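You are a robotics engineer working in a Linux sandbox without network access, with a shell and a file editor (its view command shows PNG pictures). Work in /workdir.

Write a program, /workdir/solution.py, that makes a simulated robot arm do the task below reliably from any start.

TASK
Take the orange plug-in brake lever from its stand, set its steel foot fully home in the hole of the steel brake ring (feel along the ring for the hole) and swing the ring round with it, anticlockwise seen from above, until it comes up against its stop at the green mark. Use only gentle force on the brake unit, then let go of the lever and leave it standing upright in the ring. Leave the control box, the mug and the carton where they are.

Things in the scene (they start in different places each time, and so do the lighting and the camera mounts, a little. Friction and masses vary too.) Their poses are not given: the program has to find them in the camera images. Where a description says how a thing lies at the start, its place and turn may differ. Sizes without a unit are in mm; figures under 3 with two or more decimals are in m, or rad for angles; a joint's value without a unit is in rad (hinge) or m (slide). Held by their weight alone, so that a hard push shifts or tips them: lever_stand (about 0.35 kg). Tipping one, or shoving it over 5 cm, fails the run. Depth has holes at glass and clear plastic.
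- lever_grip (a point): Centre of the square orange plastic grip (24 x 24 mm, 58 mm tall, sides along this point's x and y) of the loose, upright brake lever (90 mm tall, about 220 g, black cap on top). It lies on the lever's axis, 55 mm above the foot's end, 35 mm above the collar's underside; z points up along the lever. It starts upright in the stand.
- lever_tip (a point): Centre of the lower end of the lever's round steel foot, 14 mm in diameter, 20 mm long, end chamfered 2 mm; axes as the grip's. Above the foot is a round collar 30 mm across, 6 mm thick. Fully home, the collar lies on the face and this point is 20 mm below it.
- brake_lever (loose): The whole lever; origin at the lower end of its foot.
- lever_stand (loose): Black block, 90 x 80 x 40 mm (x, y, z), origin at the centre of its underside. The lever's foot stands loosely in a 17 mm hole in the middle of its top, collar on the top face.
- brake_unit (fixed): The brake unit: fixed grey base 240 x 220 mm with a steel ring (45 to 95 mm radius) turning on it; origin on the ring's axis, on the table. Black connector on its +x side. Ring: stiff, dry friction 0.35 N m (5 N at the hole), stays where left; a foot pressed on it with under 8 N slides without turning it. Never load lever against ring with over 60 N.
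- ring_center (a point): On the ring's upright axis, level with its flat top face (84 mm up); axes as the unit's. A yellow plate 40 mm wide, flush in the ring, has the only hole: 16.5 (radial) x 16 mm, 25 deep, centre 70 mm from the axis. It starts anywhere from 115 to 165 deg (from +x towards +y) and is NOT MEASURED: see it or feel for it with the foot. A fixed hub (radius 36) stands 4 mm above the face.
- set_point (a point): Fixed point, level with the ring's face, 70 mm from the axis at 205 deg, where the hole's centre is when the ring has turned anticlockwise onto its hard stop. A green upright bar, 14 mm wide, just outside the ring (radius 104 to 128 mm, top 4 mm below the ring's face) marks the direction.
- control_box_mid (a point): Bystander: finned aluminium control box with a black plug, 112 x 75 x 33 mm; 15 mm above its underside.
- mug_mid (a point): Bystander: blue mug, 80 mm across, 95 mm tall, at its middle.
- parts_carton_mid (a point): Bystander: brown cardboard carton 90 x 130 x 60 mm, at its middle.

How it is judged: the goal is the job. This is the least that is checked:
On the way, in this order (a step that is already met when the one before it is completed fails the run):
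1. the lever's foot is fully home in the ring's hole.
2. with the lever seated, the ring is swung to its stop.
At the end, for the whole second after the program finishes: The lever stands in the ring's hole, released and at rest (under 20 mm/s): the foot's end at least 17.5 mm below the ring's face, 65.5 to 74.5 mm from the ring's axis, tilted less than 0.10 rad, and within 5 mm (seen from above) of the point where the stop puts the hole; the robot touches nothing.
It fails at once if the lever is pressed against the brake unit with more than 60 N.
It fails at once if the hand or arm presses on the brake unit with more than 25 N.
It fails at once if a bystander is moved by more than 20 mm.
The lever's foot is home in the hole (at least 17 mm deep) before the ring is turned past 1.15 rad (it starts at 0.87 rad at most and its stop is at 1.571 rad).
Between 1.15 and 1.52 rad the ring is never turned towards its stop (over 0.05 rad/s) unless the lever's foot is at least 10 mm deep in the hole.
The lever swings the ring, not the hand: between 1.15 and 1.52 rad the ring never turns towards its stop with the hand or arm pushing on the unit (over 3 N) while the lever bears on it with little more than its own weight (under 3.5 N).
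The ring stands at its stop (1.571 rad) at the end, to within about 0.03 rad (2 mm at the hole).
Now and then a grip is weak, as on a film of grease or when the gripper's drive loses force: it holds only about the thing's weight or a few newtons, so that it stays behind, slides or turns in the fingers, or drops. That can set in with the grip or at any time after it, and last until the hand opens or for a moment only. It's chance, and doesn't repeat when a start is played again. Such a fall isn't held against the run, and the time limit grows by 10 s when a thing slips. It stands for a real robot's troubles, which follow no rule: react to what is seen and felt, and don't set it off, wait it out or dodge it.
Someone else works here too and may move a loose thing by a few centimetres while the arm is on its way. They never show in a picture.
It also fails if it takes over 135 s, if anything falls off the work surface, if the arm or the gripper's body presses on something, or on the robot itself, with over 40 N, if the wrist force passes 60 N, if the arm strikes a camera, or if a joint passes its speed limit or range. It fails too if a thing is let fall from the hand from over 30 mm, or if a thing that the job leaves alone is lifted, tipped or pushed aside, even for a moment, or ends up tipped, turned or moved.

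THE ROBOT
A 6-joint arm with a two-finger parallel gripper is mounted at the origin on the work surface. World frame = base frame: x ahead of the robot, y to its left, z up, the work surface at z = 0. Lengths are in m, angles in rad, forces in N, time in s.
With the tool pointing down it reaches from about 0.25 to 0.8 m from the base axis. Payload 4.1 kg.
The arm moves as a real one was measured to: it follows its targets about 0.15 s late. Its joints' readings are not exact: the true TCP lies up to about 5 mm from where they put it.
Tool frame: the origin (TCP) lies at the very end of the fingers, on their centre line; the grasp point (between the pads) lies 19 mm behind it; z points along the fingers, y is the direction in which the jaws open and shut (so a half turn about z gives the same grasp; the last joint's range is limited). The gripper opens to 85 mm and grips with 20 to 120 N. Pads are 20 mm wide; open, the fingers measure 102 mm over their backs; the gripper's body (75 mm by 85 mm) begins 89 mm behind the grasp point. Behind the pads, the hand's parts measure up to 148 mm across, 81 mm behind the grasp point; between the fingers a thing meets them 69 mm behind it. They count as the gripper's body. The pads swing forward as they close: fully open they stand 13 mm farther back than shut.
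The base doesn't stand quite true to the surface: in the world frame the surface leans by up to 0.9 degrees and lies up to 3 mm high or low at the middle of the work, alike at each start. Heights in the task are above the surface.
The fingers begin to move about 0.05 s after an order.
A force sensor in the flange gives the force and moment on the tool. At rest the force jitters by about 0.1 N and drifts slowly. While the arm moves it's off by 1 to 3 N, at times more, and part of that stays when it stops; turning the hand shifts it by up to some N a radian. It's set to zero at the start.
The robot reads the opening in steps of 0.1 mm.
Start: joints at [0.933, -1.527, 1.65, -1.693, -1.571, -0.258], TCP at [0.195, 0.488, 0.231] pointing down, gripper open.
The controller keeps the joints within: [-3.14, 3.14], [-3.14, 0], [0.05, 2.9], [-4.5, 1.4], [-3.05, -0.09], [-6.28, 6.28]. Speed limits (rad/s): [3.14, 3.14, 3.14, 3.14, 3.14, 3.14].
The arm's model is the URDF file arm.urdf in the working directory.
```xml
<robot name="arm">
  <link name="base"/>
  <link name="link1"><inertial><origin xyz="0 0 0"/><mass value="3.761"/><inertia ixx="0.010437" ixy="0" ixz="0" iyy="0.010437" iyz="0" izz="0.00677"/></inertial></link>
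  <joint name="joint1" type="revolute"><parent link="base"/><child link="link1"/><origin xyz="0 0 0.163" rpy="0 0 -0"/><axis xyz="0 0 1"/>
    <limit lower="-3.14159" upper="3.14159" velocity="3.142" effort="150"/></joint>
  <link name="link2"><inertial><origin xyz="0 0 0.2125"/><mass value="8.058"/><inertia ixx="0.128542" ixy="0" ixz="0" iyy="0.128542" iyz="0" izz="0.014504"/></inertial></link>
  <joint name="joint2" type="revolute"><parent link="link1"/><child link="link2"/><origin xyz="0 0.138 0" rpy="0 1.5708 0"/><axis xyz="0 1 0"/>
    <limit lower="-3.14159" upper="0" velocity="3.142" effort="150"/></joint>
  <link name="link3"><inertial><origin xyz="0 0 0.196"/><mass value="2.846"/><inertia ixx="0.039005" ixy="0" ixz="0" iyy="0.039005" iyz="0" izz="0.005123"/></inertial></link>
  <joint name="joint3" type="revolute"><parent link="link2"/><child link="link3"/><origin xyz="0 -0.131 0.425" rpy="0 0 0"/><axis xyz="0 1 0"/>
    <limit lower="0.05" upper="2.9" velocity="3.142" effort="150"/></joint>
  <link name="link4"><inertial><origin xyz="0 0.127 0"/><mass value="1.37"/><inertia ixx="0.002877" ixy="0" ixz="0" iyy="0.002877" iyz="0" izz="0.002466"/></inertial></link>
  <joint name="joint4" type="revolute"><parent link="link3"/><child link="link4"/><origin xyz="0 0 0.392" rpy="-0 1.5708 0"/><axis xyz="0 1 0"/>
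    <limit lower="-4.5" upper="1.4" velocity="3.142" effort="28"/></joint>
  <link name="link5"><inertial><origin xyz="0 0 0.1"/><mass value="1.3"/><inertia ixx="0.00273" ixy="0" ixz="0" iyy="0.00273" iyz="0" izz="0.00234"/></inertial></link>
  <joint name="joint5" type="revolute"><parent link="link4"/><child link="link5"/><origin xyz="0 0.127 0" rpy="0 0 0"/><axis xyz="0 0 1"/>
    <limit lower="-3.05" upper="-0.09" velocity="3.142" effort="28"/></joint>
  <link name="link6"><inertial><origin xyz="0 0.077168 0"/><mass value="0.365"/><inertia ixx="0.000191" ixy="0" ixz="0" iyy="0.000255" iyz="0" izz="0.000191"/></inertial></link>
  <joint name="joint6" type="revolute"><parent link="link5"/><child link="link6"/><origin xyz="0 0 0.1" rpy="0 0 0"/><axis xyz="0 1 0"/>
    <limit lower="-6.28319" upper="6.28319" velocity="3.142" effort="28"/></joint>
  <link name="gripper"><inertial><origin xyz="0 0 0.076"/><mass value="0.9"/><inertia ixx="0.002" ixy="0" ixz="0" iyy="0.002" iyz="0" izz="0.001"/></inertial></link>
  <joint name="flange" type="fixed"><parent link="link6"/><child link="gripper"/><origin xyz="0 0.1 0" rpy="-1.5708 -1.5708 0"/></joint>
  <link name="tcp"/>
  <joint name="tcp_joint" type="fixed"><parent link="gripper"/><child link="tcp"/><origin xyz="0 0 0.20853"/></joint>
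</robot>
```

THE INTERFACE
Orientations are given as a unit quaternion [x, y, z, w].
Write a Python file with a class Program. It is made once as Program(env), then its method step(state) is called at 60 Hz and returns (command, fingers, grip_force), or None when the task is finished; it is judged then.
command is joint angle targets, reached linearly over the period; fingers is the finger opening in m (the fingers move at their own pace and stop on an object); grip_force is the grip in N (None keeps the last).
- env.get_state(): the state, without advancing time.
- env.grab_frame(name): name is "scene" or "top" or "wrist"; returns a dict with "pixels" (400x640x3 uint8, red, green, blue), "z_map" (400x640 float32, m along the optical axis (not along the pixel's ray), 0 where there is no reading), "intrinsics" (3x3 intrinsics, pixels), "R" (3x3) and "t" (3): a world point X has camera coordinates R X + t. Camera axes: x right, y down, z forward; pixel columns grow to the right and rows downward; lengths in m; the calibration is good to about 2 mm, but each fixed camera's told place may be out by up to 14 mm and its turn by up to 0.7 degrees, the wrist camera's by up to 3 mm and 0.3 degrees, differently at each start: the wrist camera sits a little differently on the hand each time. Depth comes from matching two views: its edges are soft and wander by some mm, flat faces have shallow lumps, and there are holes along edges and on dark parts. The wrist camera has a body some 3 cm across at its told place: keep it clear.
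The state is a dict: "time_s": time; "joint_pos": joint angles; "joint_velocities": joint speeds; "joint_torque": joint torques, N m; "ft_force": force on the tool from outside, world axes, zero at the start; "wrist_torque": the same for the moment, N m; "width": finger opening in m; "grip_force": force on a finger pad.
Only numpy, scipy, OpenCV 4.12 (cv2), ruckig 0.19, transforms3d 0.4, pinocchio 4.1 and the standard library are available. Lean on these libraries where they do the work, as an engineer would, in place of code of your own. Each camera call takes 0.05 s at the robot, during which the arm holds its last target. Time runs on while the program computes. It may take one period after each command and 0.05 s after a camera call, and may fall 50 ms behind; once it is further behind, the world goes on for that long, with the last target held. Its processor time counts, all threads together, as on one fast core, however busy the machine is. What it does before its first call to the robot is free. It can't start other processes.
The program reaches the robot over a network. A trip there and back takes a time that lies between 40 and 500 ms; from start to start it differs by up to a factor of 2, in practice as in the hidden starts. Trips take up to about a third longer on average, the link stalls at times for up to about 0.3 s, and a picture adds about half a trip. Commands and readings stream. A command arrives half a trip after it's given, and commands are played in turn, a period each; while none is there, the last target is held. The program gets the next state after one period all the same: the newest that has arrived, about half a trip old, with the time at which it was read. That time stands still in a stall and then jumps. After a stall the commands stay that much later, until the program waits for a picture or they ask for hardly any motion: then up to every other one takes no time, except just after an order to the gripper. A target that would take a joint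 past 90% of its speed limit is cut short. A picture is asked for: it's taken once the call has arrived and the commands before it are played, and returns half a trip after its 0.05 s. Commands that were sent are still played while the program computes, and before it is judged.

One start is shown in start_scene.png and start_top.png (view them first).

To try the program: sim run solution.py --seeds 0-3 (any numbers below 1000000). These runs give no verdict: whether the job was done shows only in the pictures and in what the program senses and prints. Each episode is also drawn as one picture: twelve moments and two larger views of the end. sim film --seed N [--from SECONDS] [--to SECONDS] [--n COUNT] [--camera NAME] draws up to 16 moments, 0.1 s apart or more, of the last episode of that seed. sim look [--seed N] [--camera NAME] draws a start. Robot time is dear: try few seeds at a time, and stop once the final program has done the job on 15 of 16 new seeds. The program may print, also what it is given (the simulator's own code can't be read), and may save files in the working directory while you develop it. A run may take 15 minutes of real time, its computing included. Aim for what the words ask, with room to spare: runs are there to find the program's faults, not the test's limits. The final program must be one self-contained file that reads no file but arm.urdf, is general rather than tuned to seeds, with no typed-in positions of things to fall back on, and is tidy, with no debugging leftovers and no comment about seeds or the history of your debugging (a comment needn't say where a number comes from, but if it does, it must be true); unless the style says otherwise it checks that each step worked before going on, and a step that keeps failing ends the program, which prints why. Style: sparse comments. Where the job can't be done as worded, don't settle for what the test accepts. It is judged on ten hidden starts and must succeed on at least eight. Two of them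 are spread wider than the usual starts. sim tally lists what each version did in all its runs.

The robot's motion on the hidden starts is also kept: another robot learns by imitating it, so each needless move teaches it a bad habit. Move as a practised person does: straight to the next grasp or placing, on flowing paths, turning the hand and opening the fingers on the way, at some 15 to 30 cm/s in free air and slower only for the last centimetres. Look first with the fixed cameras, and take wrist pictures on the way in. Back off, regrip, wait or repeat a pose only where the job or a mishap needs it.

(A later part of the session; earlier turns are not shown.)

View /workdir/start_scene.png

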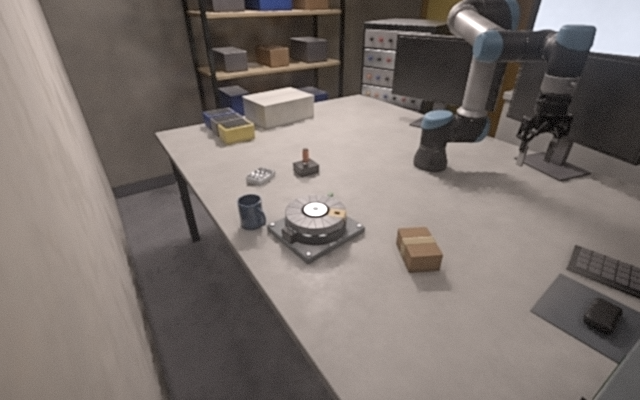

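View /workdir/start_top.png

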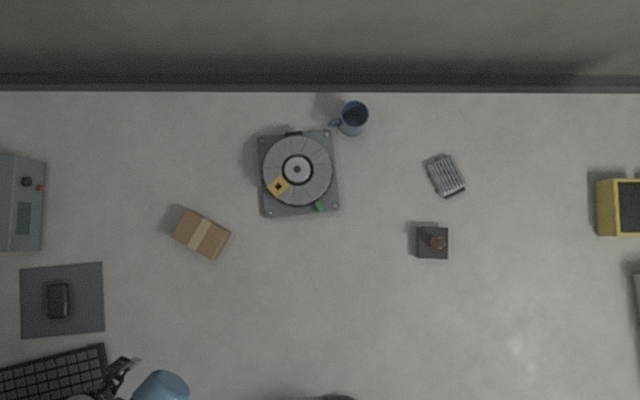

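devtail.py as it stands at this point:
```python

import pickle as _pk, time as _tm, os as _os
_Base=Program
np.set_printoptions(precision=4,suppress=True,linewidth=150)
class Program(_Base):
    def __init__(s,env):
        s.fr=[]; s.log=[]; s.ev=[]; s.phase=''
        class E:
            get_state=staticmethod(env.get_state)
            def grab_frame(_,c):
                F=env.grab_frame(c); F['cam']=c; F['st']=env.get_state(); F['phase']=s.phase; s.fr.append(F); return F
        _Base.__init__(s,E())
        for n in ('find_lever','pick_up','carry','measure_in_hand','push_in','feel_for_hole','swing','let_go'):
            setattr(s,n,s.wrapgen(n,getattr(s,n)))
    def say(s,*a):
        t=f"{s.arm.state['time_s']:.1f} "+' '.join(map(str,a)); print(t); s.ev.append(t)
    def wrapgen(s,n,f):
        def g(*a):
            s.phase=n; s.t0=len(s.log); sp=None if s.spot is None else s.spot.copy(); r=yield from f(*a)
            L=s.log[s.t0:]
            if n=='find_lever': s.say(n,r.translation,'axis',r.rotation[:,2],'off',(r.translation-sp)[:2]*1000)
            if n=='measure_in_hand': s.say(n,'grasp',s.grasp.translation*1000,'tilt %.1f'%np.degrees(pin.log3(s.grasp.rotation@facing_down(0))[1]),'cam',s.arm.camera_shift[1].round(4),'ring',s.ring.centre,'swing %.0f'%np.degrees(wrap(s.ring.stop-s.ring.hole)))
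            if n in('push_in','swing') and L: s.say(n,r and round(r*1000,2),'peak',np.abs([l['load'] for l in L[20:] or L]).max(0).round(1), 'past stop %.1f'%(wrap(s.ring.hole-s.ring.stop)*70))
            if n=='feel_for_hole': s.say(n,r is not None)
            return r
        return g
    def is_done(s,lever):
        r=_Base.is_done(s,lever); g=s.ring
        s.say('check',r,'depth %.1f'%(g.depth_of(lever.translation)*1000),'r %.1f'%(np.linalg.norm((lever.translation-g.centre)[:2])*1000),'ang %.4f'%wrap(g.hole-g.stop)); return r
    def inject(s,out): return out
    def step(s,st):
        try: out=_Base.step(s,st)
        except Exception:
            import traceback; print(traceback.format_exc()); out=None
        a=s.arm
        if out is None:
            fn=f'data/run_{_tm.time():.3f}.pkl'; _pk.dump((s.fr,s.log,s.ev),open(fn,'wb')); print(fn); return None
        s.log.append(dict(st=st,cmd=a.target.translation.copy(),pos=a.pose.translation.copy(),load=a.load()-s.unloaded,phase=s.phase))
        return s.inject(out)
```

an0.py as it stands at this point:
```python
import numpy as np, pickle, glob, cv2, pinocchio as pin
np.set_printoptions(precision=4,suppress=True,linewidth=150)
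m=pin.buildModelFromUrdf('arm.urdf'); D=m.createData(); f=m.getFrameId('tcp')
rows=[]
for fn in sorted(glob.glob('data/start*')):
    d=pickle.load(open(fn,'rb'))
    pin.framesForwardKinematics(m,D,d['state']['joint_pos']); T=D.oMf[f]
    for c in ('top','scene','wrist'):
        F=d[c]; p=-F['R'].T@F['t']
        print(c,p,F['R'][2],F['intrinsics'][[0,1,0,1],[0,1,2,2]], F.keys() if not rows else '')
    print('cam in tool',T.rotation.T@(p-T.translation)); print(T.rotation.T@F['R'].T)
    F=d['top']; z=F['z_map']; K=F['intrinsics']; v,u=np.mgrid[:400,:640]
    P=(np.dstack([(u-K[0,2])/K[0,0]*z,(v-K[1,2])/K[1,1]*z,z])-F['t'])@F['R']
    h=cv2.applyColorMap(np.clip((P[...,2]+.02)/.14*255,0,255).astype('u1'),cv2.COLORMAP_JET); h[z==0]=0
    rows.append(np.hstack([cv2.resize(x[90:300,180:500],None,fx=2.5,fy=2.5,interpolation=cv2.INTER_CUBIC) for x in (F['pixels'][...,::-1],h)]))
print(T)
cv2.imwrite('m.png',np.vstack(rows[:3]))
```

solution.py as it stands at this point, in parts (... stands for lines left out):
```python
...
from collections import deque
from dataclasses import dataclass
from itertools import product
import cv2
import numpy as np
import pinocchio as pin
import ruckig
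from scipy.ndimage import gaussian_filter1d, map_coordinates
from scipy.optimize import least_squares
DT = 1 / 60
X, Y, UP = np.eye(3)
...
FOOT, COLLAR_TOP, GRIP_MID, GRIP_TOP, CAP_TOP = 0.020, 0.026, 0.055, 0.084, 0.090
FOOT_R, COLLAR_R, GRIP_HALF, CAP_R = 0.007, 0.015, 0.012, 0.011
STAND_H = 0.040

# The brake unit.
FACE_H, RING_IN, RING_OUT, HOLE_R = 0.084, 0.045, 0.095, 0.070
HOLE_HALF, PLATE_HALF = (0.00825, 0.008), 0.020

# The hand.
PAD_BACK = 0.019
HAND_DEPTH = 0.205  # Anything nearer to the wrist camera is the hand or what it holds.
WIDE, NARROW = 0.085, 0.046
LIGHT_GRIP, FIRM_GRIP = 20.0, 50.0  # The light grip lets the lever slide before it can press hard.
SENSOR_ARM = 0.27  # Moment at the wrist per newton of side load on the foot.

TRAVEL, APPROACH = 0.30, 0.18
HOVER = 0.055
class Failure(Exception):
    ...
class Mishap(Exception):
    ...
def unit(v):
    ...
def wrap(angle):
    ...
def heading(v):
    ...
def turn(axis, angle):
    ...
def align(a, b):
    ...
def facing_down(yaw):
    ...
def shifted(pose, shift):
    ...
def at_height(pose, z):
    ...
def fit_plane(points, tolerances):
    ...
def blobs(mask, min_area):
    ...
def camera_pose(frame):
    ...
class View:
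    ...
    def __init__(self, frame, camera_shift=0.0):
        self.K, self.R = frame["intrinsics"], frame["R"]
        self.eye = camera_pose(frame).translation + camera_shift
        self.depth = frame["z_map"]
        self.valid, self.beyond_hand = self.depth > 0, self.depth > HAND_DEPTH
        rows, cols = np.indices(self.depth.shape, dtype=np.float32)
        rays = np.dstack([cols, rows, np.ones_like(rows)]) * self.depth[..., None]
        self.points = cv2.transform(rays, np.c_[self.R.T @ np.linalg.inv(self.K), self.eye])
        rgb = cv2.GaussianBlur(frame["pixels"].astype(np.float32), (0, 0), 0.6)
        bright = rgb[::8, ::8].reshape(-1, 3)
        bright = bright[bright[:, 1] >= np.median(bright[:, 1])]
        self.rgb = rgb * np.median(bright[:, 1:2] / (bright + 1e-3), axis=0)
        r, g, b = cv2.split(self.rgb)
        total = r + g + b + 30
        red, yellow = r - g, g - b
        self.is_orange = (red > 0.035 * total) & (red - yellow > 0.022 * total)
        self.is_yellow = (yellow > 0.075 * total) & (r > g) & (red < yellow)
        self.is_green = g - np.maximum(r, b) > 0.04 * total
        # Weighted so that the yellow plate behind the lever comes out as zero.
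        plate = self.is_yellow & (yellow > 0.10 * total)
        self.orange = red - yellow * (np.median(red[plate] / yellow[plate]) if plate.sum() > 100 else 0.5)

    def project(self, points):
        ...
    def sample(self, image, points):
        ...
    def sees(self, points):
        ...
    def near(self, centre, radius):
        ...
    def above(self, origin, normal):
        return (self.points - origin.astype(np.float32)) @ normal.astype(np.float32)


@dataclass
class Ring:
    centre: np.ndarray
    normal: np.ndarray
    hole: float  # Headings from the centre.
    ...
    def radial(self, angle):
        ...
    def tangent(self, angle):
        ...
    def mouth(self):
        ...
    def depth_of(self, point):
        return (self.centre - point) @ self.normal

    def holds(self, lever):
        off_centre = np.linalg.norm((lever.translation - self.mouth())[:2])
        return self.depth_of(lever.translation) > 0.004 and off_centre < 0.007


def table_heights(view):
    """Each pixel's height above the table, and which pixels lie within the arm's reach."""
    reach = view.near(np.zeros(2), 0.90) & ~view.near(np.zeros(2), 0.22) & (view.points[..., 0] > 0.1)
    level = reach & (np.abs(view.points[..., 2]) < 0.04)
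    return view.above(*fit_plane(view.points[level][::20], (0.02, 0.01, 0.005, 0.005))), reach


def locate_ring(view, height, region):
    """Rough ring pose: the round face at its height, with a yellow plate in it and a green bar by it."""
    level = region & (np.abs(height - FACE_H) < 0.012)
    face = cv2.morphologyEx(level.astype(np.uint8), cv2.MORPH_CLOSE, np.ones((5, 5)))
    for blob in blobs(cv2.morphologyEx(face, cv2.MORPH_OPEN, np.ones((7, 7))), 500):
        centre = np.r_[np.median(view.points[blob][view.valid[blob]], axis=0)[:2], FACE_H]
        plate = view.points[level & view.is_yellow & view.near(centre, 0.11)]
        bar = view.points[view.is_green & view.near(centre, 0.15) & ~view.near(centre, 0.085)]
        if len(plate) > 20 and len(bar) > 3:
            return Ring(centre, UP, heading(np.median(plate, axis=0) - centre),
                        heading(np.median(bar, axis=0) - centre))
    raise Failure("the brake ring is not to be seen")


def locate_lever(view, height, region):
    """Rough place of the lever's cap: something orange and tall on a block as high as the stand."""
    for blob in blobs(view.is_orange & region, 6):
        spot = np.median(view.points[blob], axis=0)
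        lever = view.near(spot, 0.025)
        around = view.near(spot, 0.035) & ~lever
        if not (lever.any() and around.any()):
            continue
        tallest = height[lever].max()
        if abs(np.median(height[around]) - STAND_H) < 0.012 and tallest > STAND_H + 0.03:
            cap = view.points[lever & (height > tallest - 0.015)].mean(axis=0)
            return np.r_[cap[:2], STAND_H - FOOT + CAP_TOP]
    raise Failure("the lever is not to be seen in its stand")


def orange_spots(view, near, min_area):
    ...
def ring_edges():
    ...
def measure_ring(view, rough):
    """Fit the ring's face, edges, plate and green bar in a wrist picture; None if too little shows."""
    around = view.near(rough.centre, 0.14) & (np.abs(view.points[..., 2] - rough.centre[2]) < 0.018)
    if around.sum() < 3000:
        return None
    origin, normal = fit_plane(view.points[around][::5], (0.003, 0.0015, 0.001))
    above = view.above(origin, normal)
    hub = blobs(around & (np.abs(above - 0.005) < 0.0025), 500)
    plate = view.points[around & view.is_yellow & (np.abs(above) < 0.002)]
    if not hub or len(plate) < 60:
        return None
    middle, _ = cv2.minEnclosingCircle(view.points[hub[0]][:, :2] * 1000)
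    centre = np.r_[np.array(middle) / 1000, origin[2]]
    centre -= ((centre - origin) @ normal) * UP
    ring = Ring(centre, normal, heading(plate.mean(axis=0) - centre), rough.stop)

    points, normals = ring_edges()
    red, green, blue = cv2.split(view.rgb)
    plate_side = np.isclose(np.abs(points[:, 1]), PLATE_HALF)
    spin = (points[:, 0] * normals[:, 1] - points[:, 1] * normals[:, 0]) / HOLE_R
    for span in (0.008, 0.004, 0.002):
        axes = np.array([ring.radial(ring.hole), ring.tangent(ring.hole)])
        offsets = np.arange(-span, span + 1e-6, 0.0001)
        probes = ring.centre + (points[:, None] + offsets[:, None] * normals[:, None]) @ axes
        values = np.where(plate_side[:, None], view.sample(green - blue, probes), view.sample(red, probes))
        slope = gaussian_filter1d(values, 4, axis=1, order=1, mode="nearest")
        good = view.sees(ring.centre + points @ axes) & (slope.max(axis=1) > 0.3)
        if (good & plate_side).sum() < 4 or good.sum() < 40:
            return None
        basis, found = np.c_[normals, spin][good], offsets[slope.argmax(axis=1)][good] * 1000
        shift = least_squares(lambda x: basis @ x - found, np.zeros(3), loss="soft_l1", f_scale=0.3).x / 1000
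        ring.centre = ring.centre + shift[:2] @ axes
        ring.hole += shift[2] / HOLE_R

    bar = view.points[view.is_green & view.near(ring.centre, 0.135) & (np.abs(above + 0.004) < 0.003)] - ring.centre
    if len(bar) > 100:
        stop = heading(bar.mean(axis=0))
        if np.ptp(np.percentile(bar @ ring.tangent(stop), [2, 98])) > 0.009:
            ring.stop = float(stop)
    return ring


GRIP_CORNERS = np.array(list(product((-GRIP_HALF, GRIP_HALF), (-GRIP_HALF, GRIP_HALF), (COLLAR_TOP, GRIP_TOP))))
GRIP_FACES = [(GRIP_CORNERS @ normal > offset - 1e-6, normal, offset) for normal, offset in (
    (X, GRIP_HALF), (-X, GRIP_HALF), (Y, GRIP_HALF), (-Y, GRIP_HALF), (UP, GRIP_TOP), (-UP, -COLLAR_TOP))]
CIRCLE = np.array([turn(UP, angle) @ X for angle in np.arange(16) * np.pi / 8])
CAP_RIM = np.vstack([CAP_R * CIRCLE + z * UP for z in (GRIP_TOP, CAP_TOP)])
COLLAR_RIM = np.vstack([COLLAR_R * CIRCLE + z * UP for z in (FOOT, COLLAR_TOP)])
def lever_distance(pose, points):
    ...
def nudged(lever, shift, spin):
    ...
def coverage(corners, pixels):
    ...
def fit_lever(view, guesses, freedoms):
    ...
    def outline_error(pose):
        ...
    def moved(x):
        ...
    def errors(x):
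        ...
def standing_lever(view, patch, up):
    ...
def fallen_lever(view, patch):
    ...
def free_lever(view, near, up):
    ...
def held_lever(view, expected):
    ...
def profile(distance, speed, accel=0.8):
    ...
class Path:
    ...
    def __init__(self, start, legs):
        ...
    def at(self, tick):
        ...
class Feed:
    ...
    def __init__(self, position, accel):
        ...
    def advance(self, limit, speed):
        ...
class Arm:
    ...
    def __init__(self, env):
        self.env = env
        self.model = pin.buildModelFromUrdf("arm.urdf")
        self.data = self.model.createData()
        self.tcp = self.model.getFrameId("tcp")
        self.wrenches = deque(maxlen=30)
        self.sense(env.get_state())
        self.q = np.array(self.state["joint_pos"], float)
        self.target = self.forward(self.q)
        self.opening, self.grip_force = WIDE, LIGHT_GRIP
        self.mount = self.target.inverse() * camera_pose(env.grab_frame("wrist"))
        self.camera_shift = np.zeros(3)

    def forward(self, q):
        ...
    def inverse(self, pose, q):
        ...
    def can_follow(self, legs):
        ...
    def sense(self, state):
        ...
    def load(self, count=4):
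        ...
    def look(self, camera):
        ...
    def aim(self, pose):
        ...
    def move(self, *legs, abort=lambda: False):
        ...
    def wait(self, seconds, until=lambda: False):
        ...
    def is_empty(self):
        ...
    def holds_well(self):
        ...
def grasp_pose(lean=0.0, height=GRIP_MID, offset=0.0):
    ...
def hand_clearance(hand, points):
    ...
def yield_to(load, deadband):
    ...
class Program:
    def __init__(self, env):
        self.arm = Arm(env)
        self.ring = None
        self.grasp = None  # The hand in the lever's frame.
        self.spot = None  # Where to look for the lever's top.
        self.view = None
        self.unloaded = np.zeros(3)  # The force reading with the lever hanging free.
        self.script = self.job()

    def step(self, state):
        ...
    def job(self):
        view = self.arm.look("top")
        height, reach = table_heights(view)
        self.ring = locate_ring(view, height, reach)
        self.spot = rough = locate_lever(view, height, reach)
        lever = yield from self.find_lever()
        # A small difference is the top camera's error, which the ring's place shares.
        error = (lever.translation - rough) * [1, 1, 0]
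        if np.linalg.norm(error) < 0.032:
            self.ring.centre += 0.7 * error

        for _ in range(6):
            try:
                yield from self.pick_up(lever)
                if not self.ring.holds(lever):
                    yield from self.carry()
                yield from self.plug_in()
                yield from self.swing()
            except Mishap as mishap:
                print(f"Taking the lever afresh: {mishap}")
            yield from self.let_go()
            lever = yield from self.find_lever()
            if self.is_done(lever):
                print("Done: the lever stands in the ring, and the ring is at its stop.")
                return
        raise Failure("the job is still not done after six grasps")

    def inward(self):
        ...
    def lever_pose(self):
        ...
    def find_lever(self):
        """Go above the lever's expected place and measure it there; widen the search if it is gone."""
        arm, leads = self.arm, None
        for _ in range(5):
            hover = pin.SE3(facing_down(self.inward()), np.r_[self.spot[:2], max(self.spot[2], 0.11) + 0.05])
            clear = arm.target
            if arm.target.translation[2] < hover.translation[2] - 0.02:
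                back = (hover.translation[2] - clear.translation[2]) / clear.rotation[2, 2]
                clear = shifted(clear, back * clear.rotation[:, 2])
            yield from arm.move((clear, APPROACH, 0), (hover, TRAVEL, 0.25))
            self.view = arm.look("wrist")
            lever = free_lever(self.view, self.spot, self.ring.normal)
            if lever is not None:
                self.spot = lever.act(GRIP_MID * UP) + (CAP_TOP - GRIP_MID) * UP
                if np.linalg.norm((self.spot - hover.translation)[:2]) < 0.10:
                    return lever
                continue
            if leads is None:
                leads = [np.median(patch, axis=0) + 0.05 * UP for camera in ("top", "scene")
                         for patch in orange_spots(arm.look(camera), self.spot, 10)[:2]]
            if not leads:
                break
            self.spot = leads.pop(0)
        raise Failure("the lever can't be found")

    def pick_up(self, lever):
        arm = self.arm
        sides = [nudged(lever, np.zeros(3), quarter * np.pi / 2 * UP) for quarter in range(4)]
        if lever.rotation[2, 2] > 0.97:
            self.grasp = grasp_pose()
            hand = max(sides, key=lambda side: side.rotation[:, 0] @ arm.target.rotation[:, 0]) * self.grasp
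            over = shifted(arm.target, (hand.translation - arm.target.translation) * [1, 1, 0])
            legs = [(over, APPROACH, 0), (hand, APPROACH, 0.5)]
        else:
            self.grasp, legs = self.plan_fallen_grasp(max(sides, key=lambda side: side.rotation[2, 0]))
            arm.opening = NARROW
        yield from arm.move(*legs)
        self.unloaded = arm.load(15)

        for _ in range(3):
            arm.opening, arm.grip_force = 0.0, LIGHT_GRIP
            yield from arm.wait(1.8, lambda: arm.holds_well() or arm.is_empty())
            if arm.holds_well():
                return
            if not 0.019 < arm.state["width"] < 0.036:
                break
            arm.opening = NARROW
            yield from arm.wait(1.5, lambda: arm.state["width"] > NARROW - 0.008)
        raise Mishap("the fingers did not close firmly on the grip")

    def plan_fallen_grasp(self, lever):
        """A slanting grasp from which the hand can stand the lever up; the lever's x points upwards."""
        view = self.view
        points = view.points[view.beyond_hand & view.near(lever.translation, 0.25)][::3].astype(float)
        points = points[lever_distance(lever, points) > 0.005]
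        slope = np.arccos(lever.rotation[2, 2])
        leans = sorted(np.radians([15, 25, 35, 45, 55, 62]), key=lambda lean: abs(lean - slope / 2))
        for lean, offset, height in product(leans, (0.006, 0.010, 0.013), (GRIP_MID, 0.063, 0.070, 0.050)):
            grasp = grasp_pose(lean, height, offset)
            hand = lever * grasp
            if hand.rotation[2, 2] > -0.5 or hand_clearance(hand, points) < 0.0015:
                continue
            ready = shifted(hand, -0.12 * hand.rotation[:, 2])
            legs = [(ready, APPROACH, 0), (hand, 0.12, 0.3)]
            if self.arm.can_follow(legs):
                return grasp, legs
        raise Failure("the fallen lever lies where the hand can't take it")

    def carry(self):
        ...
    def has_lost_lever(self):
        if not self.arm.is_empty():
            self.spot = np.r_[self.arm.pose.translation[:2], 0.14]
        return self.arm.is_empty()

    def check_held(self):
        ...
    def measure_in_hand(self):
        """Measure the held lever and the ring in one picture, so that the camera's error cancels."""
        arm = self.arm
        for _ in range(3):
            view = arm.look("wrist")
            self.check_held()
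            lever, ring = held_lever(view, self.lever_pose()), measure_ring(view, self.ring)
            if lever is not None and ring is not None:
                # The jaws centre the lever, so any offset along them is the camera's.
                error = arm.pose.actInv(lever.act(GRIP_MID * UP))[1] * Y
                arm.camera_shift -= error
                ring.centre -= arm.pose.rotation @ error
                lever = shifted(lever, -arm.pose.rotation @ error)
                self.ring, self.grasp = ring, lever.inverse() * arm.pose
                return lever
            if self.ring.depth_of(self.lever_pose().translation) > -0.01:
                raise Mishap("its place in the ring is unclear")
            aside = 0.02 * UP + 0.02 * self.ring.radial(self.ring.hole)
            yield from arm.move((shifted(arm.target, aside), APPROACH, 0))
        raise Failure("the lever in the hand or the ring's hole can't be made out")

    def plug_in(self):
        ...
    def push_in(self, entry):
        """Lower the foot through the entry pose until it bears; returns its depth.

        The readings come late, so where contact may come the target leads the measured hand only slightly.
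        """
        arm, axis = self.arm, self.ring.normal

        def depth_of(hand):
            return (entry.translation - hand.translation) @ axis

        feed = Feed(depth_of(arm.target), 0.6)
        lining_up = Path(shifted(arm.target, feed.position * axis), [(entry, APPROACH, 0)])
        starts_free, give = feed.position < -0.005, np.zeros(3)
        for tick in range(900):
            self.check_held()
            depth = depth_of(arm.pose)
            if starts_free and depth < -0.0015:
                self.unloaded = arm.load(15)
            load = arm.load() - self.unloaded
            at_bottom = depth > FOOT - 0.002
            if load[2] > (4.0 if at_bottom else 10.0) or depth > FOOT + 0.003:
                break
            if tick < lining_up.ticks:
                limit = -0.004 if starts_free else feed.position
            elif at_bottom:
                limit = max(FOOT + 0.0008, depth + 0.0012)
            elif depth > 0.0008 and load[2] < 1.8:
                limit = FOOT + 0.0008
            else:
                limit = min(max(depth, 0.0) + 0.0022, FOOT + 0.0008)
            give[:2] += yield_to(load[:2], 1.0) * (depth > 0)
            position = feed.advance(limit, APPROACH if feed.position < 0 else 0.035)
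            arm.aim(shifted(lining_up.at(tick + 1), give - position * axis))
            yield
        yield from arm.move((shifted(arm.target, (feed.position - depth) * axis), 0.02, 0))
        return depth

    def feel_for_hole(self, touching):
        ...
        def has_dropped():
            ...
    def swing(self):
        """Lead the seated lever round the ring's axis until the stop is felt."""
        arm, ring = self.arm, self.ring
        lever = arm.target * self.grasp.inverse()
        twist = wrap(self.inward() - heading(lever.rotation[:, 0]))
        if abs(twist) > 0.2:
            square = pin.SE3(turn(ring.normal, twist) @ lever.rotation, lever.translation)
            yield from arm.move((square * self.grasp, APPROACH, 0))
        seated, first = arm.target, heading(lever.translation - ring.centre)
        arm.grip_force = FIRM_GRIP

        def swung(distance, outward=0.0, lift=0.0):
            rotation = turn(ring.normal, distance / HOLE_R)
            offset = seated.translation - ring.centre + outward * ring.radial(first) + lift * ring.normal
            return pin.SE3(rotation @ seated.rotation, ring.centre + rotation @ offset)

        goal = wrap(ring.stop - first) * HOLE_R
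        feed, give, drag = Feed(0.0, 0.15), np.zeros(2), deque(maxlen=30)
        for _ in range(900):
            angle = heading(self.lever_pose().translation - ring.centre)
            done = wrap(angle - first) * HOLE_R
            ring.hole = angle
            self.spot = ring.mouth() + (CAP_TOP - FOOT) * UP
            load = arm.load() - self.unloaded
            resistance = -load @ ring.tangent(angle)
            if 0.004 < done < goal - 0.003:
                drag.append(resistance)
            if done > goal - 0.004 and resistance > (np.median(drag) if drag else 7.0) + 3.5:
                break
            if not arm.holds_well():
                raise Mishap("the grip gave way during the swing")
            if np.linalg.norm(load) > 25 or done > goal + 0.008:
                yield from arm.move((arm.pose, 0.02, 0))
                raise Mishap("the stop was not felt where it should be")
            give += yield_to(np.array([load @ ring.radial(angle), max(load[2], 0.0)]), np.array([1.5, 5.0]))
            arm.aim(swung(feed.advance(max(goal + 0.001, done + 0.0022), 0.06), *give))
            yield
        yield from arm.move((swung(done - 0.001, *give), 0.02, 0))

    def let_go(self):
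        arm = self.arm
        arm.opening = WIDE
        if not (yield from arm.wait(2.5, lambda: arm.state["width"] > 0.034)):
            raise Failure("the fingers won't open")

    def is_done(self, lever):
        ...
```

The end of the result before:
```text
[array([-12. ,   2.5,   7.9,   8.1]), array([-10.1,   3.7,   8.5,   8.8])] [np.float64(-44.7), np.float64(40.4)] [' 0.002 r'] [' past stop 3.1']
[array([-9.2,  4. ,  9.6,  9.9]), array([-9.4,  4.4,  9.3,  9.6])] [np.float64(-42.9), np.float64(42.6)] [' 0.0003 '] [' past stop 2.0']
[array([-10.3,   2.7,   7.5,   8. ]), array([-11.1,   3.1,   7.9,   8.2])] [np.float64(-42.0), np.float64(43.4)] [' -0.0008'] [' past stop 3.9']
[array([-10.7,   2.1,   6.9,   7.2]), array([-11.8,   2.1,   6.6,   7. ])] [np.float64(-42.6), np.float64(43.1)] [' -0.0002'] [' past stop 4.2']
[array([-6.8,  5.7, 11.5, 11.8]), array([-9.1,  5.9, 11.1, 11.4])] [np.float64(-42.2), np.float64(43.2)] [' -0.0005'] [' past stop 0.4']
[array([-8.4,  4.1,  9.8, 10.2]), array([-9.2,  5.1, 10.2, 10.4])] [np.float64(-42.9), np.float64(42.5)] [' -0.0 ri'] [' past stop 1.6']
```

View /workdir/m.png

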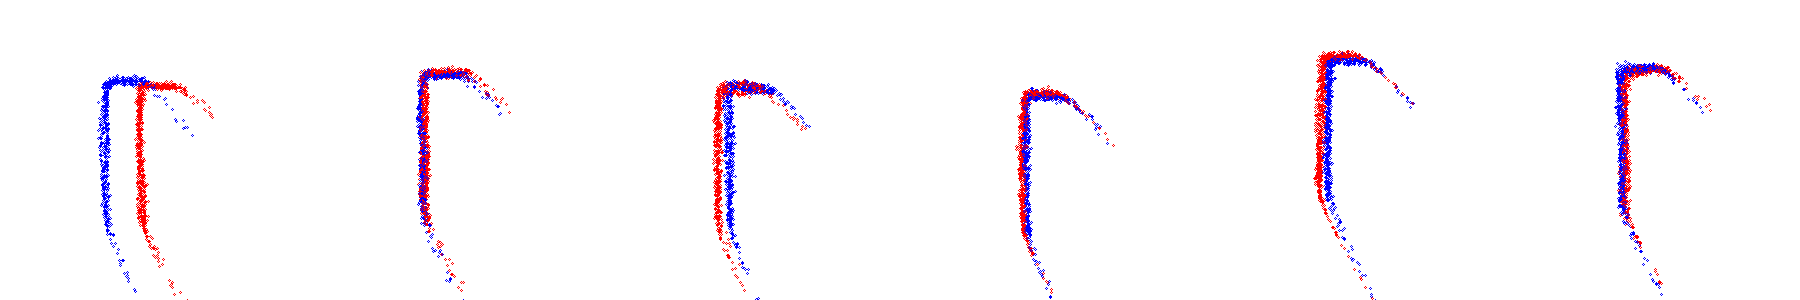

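```bash
cd /workdir; python - <<'E'
s=open('solution.py').read()
def rep(a,b):
    global s
    assert s.count(a)==1,a
    s=s.replace(a,b)
rep("PAD_BACK = 0.019","PAD_BACK, PAD_HALF = 0.019, 0.010")
rep('''        self.mount = self.target.inverse() * camera_pose(env.grab_frame("wrist"))
        self.camera_shift = np.zeros(3)
''','''        frame = env.grab_frame("wrist")
        self.mount = self.target.inverse() * camera_pose(frame)
        self.camera_shift = camera_correction(View(frame), self.target)
''')
rep('''def table_heights(view):''','''def camera_correction(view, hand):
    """How far the wrist camera sits from its told place across the hand, judged by the open pads."""
    x, y, z = ((view.points[view.valid & ~view.beyond_hand] - hand.translation) @ hand.rotation).T
    fronts, insides = [], []
    for side in (-1, 1):
        pad = (np.abs(z + 0.034) < 0.014) & (np.abs(side * y - WIDE / 2 - 0.0035) < 0.008) & (np.abs(x) < 0.025)
        inside = pad & (np.abs(x) < PAD_HALF / 2)
        if inside.sum() < 50:
            return np.zeros(3)
        fronts.append(np.percentile(x[pad], 85))
        insides.append(np.median(y[inside]))
    return np.array([PAD_HALF - np.mean(fronts), -np.mean(insides), 0.0])


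def table_heights(view):''')
a=s.index("                # The jaws centre the lever"); b=s.index("                self.ring, self.grasp = ring")
s=s[:a]+s[b:]
rep('''                limit = max(FOOT + 0.0008, depth + 0.0012)
            elif depth > 0.0008 and load[2] < 1.8:
                limit = FOOT + 0.0008
            else:
                limit = min(max(depth, 0.0) + 0.0022, FOOT + 0.0008)
''','''                limit = max(home, depth + 0.0009)
            elif depth > 0.0005 and load[2] < 1.8:
                limit = home
            else:
                limit = min(max(depth, 0.0) + 0.0022, home)
''')
rep("        starts_free, give = feed.position < -0.005, np.zeros(3)\n","        starts_free, give, home = feed.position < -0.005, np.zeros(3), FOOT + 0.0005\n")
rep("load[2] > (4.0 if","load[2] > (3.5 if")
rep("deque(maxlen=30)\n        for _ in range(900)","np.inf\n        for _ in range(900)")
rep('''            if 0.004 < done < goal - 0.003:
                drag.append(resistance)
            if done > goal - 0.004 and resistance > (np.median(drag) if drag else 7.0) + 3.5:
''','''            if done > 0.004:
                drag = min(drag, resistance)
            if done > goal - 0.003 and resistance > np.clip(drag, 4.0, 9.0) + 3.0:
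''')
rep("max(goal + 0.001, done + 0.0022)","max(goal + 0.0027, done + 0.002)")
open('solution.py','w').write(s)
E
sed -i "s/s.arm.camera_shift\[1\].round(4)/s.arm.camera_shift[:2]*1000/" devtail.py
cat > inj_drop.py <<'E'

_Dev=Program
class Program(_Dev):
    n=0; when=None
    def inject(s,out):
        if s.when is None: s.when=int(np.random.default_rng().uniform(LO,HI)); print('drop at tick',s.when)
        if s.phase=='carry' or 0<s.n<s.when+14:
            s.n+=1
            if s.when<=s.n<s.when+14: return out[0],0.027,out[2]
        return out
E
mv data/run_* old/; (cat solution.py devtail.py; echo "LO,HI=40,130"; cat inj_drop.py) > dev_drop.py; sim run dev_drop.py --seeds 6-9
```

```text
seed 6: ran (26.92 s, 0.53 s of it while the program computed)
  peaks (forces smoothed over 0.04 s; joint_speed as a share of its limit): {'wrist_N': 10.91, 'joint_speed': 0.31}
  printed:
    drop at tick 46
    4.1 find_lever [ 0.5775 -0.1843  0.0194] axis [0. 0. 1.] off [ 0.3145 -4.6658]
    Taking the lever afresh: it slipped out of the fingers
    10.5 find_lever [ 0.5774 -0.1846  0.0194] axis [0. 0. 1.] off [  5.244  -23.7481]
    10.5 check False depth 64.6 r 344.4 ang -0.9497
    16.0 measure_in_hand grasp [ 0.8929  0.1269 35.8995] tilt 0.0 cam [ 0.9707 -0.7326] ring [0.5561 0.162  0.0855] swing 52
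    19.7 push_in 19.62 peak [1.5 0.4 8.8] past stop -63.7
    23.1 swing None peak [ 4.5 13.   7.9] past stop 1.5
    24.8 find_lever [0.4902 0.138  0.0656] axis [ 0.0035 -0.0022  1.    ] off [-0.4554  0.757 ]
    24.8 check True depth 19.7 r 69.9 ang 0.0068
    Done: the lever stands in the ring, and the ring is at its stop.
    data/run_1799220982.037.pkl
seed 7: ran (14.27 s, 0.64 s of it while the program computed)
  peaks (forces smoothed over 0.04 s; joint_speed as a share of its limit): {'wrist_N': 3.23, 'joint_speed': 0.26}
  printed:
    drop at tick 64
    4.4 find_lever [ 0.5078 -0.1878  0.0189] axis [0. 0. 1.] off [-0.1206 -3.4672]
    Taking the lever afresh: it slipped out of the fingers
    11.4 find_lever [ 0.4897 -0.1128  0.0157] axis [ 0.2961  0.9542 -0.0435] off [-12.7204 -24.746 ]
    11.4 check False depth 68.3 r 205.2 ang -1.5831
    Stopped: the fallen lever lies where the hand can't take it
    data/run_1799220958.532.pkl
seed 8: ran (15.32 s, 1.03 s of it while the program computed)
  peaks (forces smoothed over 0.04 s; joint_speed as a share of its limit): {'wrist_N': 2.84, 'joint_speed': 0.27}
  printed:
    drop at tick 65
    4.4 find_lever [ 0.5053 -0.324   0.0181] axis [0. 0. 1.] off [-1.5705 -1.114 ]
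    Taking the lever afresh: it slipped out of the fingers
    12.8 find_lever [ 0.516  -0.1789  0.0154] axis [ 0.1995  0.9785 -0.0521] off [-0.5785 48.3128]
    12.8 check False depth 68.6 r 407.6 ang -1.6001
    Stopped: the fallen lever lies where the hand can't take it
    data/run_1799220958.325.pkl
seed 9: ran (14.25 s, 0.84 s of it while the program computed)
  peaks (forces smoothed over 0.04 s; joint_speed as a share of its limit): {'wrist_N': 3.65, 'joint_speed': 0.27}
  printed:
    drop at tick 100
    3.9 find_lever [ 0.4563 -0.214   0.0182] axis [0. 0. 1.] off [-14.4448 -15.2842]
    Taking the lever afresh: it slipped out of the fingers
    11.9 find_lever [ 0.5324 -0.1082  0.0148] axis [ 0.6141  0.7874 -0.0536] off [  30.9152 -169.8286]
    11.9 check False depth 69.2 r 247.0 ang -0.8371
    Stopped: the fallen lever lies where the hand can't take it
    data/run_1799220958.963.pkl
seed 6 drawn, picture: /workdir/pics/film_25_6.png
seed 7 drawn, picture: /workdir/pics/film_25_7.png
seed 8 drawn, picture: /workdir/pics/film_25_8.png
seed 9 drawn, picture: /workdir/pics/film_25_9.png
4 run
```

```bash
cd /workdir; cat > an13.py <<'E'
import pickle,sys
from solution import *
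np.set_printoptions(precision=4,suppress=True,linewidth=150)
ims=[]
for fn in sys.argv[1:]:
    fr,log,ev=pickle.load(open(fn,'rb')); F=fr[-1]; v=View(F); L=free_lever(v,v.eye,UP)
    L=max([nudged(L,np.zeros(3),k*np.pi/2*UP) for k in range(4)],key=lambda s:s.rotation[2,0]); print(L)
    im=v.rgb[...,::-1].astype('u1').copy()
    for sh in (GRIP_CORNERS,CAP_RIM,COLLAR_RIM): cv2.polylines(im,[cv2.convexHull(v.project(L.translation+sh@L.rotation.T).astype('i4'))],True,(0,255,0))
    ims.append(im)
    pts=v.points[v.beyond_hand&v.near(L.translation,.25)][::3].astype(float); pts=pts[lever_distance(L,pts)>.005]
    for lean in (35,45,55):
        print(lean,[(round(hand_clearance(L*grasp_pose(np.radians(lean),h,o),pts)*1000,1)) for o in (.006,.01,.013) for h in (.055,.07)])
    H=L*grasp_pose(np.radians(45),.055,.013); loc=(pts-H.translation)@H.rotation; d=(abs(loc-(0,0,-.025))-(.011,.032,.025)).max(1); print(pts[d<.0015][:5],(d<.0015).sum(), H.translation)
cv2.imwrite('m.png',np.hstack(ims))
E
python an13.py data/run_1799220958*
```

View /workdir/m.png

```text
  R =
-0.0342134   0.979302    0.19949
 0.0600752  -0.197231   0.978515
  0.997607  0.0454627 -0.0520839
  p =  0.516006 -0.176995   0.01537

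35 [np.float64(-8.1), np.float64(-8.1), np.float64(-8.1), np.float64(-8.1), np.float64(-8.1), np.float64(-8.1)]
45 [np.float64(-12.2), np.float64(-8.1), np.float64(-15.1), np.float64(-8.1), np.float64(-17.2), np.float64(-9.6)]
55 [np.float64(-32.3), np.float64(-23.1), np.float64(-32.3), np.float64(-25.4), np.float64(-32.3), np.float64(-27.1)]
[] 0 [ 0.5243 -0.1363  0.0128]
  R =
-0.00488472    0.955156    0.296064
  0.0470996   -0.295519    0.954175
   0.998878   0.0186054  -0.0435439
  p =  0.490559 -0.111894 0.0156501

35 [np.float64(-39.5), np.float64(-39.7), np.float64(-37.4), np.float64(-37.2), np.float64(-35.6), np.float64(-37.1)]
45 [np.float64(-28.2), np.float64(-28.4), np.float64(-25.4), np.float64(-25.6), np.float64(-24.8), np.float64(-24.8)]
55 [np.float64(-37.5), np.float64(-26.7), np.float64(-37.5), np.float64(-29.0), np.float64(-37.0), np.float64(-30.8)]
[] 0 [ 0.5029 -0.0723  0.0134]
  R =
0.00970195   0.789153    0.61412
 0.0603951   -0.61349    0.78739
  0.998127  0.0294506 -0.0536131
  p =  0.531447 -0.109053 0.0147917

35 [np.float64(-27.1), np.float64(-31.1), np.float64(-25.9), np.float64(-29.4), np.float64(-24.9), np.float64(-29.0)]
45 [np.float64(-15.0), np.float64(-20.5), np.float64(-13.2), np.float64(-19.0), np.float64(-12.3), np.float64(-18.5)]
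55 [np.float64(-4.8), np.float64(-10.3), np.float64(-6.5), np.float64(-9.5), np.float64(-8.3), np.float64(-8.8)]
[[ 0.5482 -0.0592  0.0022]] 1 [ 0.557  -0.0764  0.0121]
```

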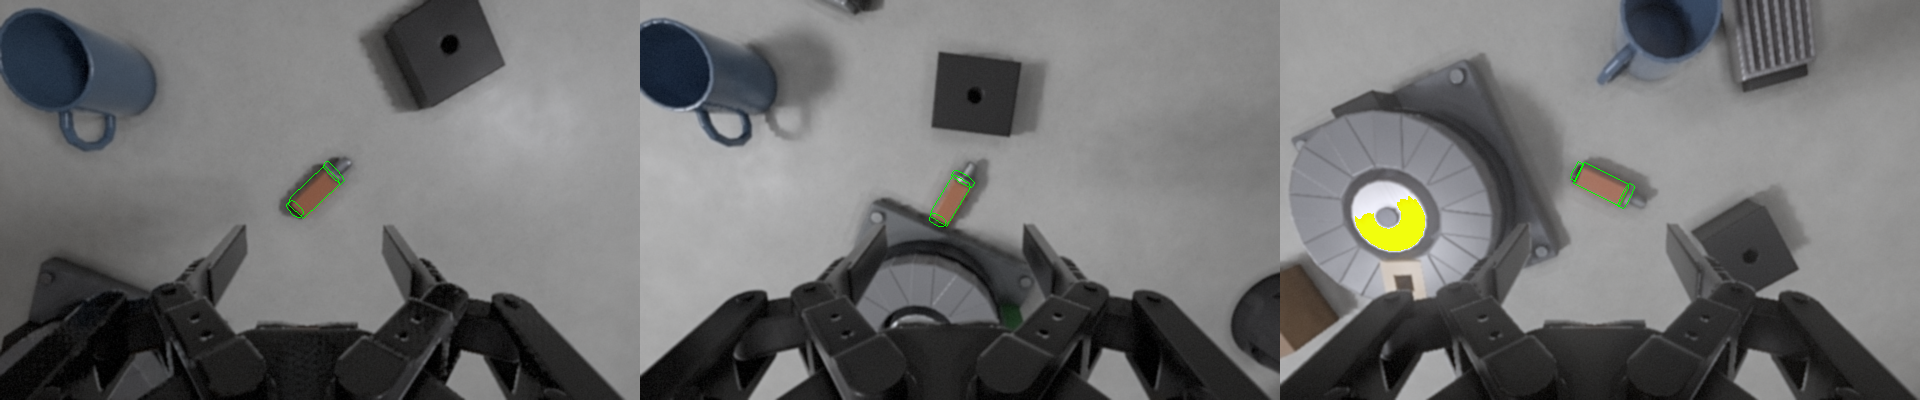

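```bash
cd /workdir; python - <<'E'
s=open('solution.py').read()
def rep(a,b):
    global s
    assert s.count(a)==1,a
    s=s.replace(a,b)
def cut(a,b,new):
    global s
    i=s.index(a); j=s.index(b,i); s=s[:i]+new+s[j:]
cut("        self.is_yellow =","        # Weighted so",'''        self.yellow, self.green = yellow / total, (g - np.maximum(r, b)) / total
''')
rep("plate = self.is_yellow & (yellow > 0.10 * total)","plate = (self.yellow > 0.10) & (red > 0) & (red < yellow)")
rep('''        return (self.points - origin.astype(np.float32)) @ normal.astype(np.float32)
''','''        return (self.points - origin.astype(np.float32)) @ normal.astype(np.float32)

    def surfaces(self, mask):
        """Points of the scene under the mask, without the hand or the smear at depth edges."""
        nearest = cv2.erode(np.where(self.valid, self.depth, 9).astype(np.float32), np.ones((5, 5)))
        crisp = (self.depth - nearest < 0.03) & (nearest > HAND_DEPTH)
        return self.points[mask & self.valid & crisp & (self.points[..., 2] < 0.16)].astype(float)
''')
cut("def locate_ring","def locate_lever",'''def coloured_points(view, colour, region):
    """Points of the largest patch that stands out in a colour; glare can leave little of it."""
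    values = colour[region]
    if len(values) > 50:
        usual, peak = np.percentile(values, [50, 99.5])
        if peak - usual > 0.012:
            for blob in blobs(region & (colour > (usual + peak) / 2), 4):
                return view.points[blob].astype(float)
    return np.zeros((0, 3))


def locate_ring(view, height, region):
    """Rough ring pose: the round face at its height, with a yellow plate in it and a green bar by it."""
    level = region & (np.abs(height - FACE_H) < 0.012)
    face = cv2.morphologyEx(level.astype(np.uint8), cv2.MORPH_CLOSE, np.ones((5, 5)))
    for blob in blobs(cv2.morphologyEx(face, cv2.MORPH_OPEN, np.ones((7, 7))), 500):
        centre = np.r_[np.median(view.points[blob][view.valid[blob]], axis=0)[:2], FACE_H]
        plate = coloured_points(view, view.yellow, level & view.near(centre, 0.10))
        bar = coloured_points(view, view.green, view.near(centre, 0.14) & ~view.near(centre, 0.095))
        if len(plate) and len(bar):
            return Ring(centre, UP, heading(plate.mean(axis=0) - centre), heading(bar.mean(axis=0) - centre))
    raise Failure("the brake ring is not to be seen")


''')
rep("plate = view.points[around & view.is_yellow & (np.abs(above) < 0.002)]","plate = coloured_points(view, view.yellow, around & (np.abs(above) < 0.002))")
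rep("view.points[view.is_green & view.near(ring.centre, 0.135) & (np.abs(above + 0.004) < 0.003)] - ring.centre","view.points[(view.green > 0.035) & view.near(ring.centre, 0.135) & (np.abs(above + 0.004) < 0.003)]\n    bar = bar - ring.centre")
rep('''        self.view = None
''','''        self.view = None  # The last wrist picture of the free lever.
        self.clutter = None  # Points of whatever stands on the table.
''')
rep('''        # A small difference is the top camera's error, which the ring's place shares.
        error = (lever.translation - rough) * [1, 1, 0]
        if np.linalg.norm(error) < 0.032:
            self.ring.centre += 0.7 * error
''','''        # A small difference is the top camera's error, which all it saw largely shares.
        error = (lever.translation - rough) * [1, 1, 0]
        if np.linalg.norm(error) < 0.032:
            self.ring.centre += 0.7 * error
            self.clutter += 0.7 * error
''')
rep('''        lever = yield from self.find_lever()
        # A small''','''        raised = reach & (height > 0.015) & (height < 0.12)
        self.clutter = np.c_[view.points[raised][:, :2], height[raised]].astype(float)
        lever = yield from self.find_lever()
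        # A small''')
rep('''                yield from self.pick_up(lever)
''','''                yield from self.pick_up(lever)
''')
cut("    def pick_up(self","        for _ in range(3):\n            arm.opening, arm.grip_force = 0.0",'''    def pick_up(self, lever):
        arm = self.arm
        sides = [nudged(lever, np.zeros(3), quarter * np.pi / 2 * UP) for quarter in range(4)]
        if lever.rotation[2, 2] > 0.97:
            self.grasp = grasp_pose()
            hand = max(sides, key=lambda side: side.rotation[:, 0] @ arm.target.rotation[:, 0]) * self.grasp
            over = shifted(arm.target, (hand.translation - arm.target.translation) * [1, 1, 0])
            yield from arm.move((over, APPROACH, 0), (hand, APPROACH, 0.5))
            yield from self.grip(LIGHT_GRIP)
        else:
            yield from self.pick_up_fallen(max(sides, key=lambda side: side.rotation[2, 0]))

    def grip(self, force):
        arm = self.arm
        self.unloaded = arm.load(15)
''')
rep("arm.opening, arm.grip_force = 0.0, LIGHT_GRIP","arm.opening, arm.grip_force = 0.0, force")
cut("    def plan_fallen_grasp","    def carry",'''    def pick_up_fallen(self, lever):
        """Take a lever whose x points upwards in a slanting grasp, from which it can be stood up."""
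        arm, middle = self.arm, lever.act(GRIP_MID * UP)
        nearby = self.view.surfaces(self.view.near(middle, 0.25))[::2]
        nearby = nearby[lever_distance(lever, nearby) > 0.005]
        farther = self.clutter[np.linalg.norm((self.clutter - middle)[:, :2], axis=1) > 0.09]
        slope = np.arccos(lever.rotation[2, 2])
        slanting = sorted(np.radians([15, 25, 35, 45, 53]), key=lambda lean: abs(lean - slope / 2))
        for lean in [*slanting, slope, slope - 0.25, slope + 0.25]:
            for offset, height in product((0.008, 0.011, 0.013), (GRIP_MID, 0.063, 0.047, 0.070)):
                self.grasp = grasp_pose(lean, height, offset)
                hand = lever * self.grasp
                if (hand.rotation[2, 2] > -0.55 or hand_clearance(hand, nearby) < 0.0015
                        or lean in slanting and hand_clearance(hand, farther) < 0.008):
                    continue
                ready = shifted(hand, -0.12 * hand.rotation[:, 2])
                legs = [(ready, APPROACH, 0), (hand, 0.12, 0.25)]
                if not arm.can_follow(legs):
                    break
                arm.opening = NARROW
                yield from arm.move(*legs)
                yield from self.grip(FIRM_GRIP)
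                if lean not in slanting:
                    yield from self.lay_in_the_open()
                    raise Mishap("it had to be moved to where the hand can slant")
                return
        raise Failure("the fallen lever lies where the hand can't take it")

    def lay_in_the_open(self):
        """Lay the held lever on free table, its cap towards the robot."""
        arm, view = self.arm, self.view
        height, reach = table_heights(view)
        things = view.surfaces(height > 0.015)[::10]
        things = np.vstack([self.clutter, things[lever_distance(self.lever_pose(), things) > 0.01]])
        table = fit_plane(view.surfaces(reach & (np.abs(height) < 0.003))[::20], (0.01,))
        places = [radius * turn(UP, bearing) @ X for radius, bearing in
                  product(np.arange(0.40, 0.58, 0.03), np.arange(-0.9, 0.9, 0.07))]
        for place in sorted(places, key=lambda p: np.linalg.norm(p - arm.target.translation)):
            axis = -unit(place)
            if min(np.linalg.norm((things - place - back * axis)[:, :2], axis=1).min() for back in (0, 0.07)) < 0.095:
                continue
            middle = place + (COLLAR_R + 0.001 - (place - table[0]) @ table[1]) * UP
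            hand = pin.SE3(np.c_[UP, np.cross(axis, UP), axis], middle - GRIP_MID * axis) * self.grasp
            lifted = shifted(arm.target, (0.15 - arm.target.translation[2]) / arm.target.rotation[2, 2]
                             * arm.target.rotation[:, 2])
            legs = [(lifted, APPROACH, 0), (at_height(hand, 0.15), APPROACH, 0.25), (hand, 0.12, 0.25)]
            if arm.can_follow(legs):
                yield from arm.move(*legs, abort=self.has_lost_lever)
                self.spot = middle
                return
        raise Failure("there is no free place to lay the lever")

''')
rep('''            if not arm.is_empty():''' if False else '''        if not self.arm.is_empty():
            self.spot''','''        if not self.arm.is_empty():
            self.spot''')
rep('''        arm.opening = WIDE
''','''        arm.opening = WIDE if self.grasp.rotation[2, 2] < -0.99 or arm.is_empty() else NARROW
''')
rep('''            yield from arm.move((clear, APPROACH, 0), (hover, TRAVEL, 0.25))
''','''            yield from arm.move((clear, APPROACH, 0), (hover, TRAVEL, 0.25))
            arm.opening = WIDE
''')
rep("        arm, axis = self.arm, self.ring.normal\n","        arm, axis = self.arm, self.ring.normal\n        arm.grip_force = LIGHT_GRIP\n")
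open('solution.py','w').write(s)
E
cat > an14.py <<'E'
import pickle,glob
from solution import *
np.set_printoptions(precision=4,suppress=True,linewidth=150)
for fn in sorted(glob.glob('data/start*')):
    v=View(pickle.load(open(fn,'rb'))['top']); hr=table_heights(v); r=locate_ring(v,*hr); print(r.centre,np.degrees([r.hole,wrap(r.stop-r.hole)]),locate_lever(v,*hr))
for fn in sorted(glob.glob('data/run_*')+glob.glob('old/run_17992208*')):
    fr,log,ev=pickle.load(open(fn,'rb')); v=View(fr[1]); r=locate_ring(v,*table_heights(v)); print(fn,round(r.hole,3),round(r.stop,3))
    for F in fr[3:]:
        if F['cam']=='wrist':
            x=measure_ring(View(F),r); print('   ',x and (x.centre,round(float(x.hole),3),round(float(x.stop),3)))
E
python an14.py
```

```text
[0.591  0.2195 0.084 ] [-178.3467   42.0535] [ 0.6112 -0.2022  0.11  ]
[0.6524 0.1074 0.084 ] [112.1851  78.6447] [ 0.4829 -0.0972  0.11  ]
[0.5872 0.1586 0.084 ] [162.2103  47.0811] [ 0.5311 -0.2629  0.11  ]
[0.5917 0.0246 0.084 ] [124.5535  62.076 ] [ 0.5452 -0.2615  0.11  ]
[0.57   0.0512 0.084 ] [138.2985  59.8258] [ 0.5202 -0.3443  0.11  ]
[0.6903 0.112  0.084 ] [119.2586  68.4671] [ 0.4658 -0.2213  0.11  ]
data/run_1799220958.325.pkl 2.176 -2.514
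    None
    None
data/run_1799220958.532.pkl 1.817 -2.895
    None
data/run_1799220958.963.pkl 2.933 -2.489
    (array([0.5881, 0.1321, 0.083 ]), 2.96, -2.514)
    (array([0.5885, 0.1333, 0.082 ]), 2.967, -2.489)
data/run_1799220982.037.pkl 2.553 -2.788
    None
    (array([0.5549, 0.162 , 0.0855]), 2.571, -2.802)
    (array([0.5552, 0.1608, 0.0849]), -2.795, -2.802)
old/run_1799220811.172.pkl -3.12 -2.379
    (array([0.6022, 0.1984, 0.0838]), -3.131, -2.399)
    (array([0.601 , 0.1963, 0.0833]), -2.395, -2.393)
old/run_1799220811.314.pkl 2.837 -2.635
    (array([0.5892, 0.1625, 0.0853]), 2.836, -2.657)
    (array([0.5889, 0.1619, 0.0849]), -2.652, -2.655)
old/run_1799220811.585.pkl 2.187 -3.027
    (array([0.5846, 0.0182, 0.0834]), 2.199, -3.05)
    (array([0.5836, 0.0158, 0.0827]), -3.046, -3.051)
old/run_1799220814.093.pkl 1.958 -2.963
    (array([0.6425, 0.1015, 0.0822]), 1.992, -2.998)
    (array([0.6418, 0.0976, 0.0814]), -2.993, -2.996)
old/run_1799220847.820.pkl 2.428 -2.822
    (array([0.5751, 0.0426, 0.081 ]), 2.439, -2.868)
    (array([0.5762, 0.044 , 0.0804]), -2.86, -2.862)
old/run_1799220851.504.pkl 2.084 -3.005
    (array([0.7029, 0.1051, 0.0815]), 2.136, -3.008)
    (array([0.7025, 0.1049, 0.0809]), -3.002, -3.004)
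```

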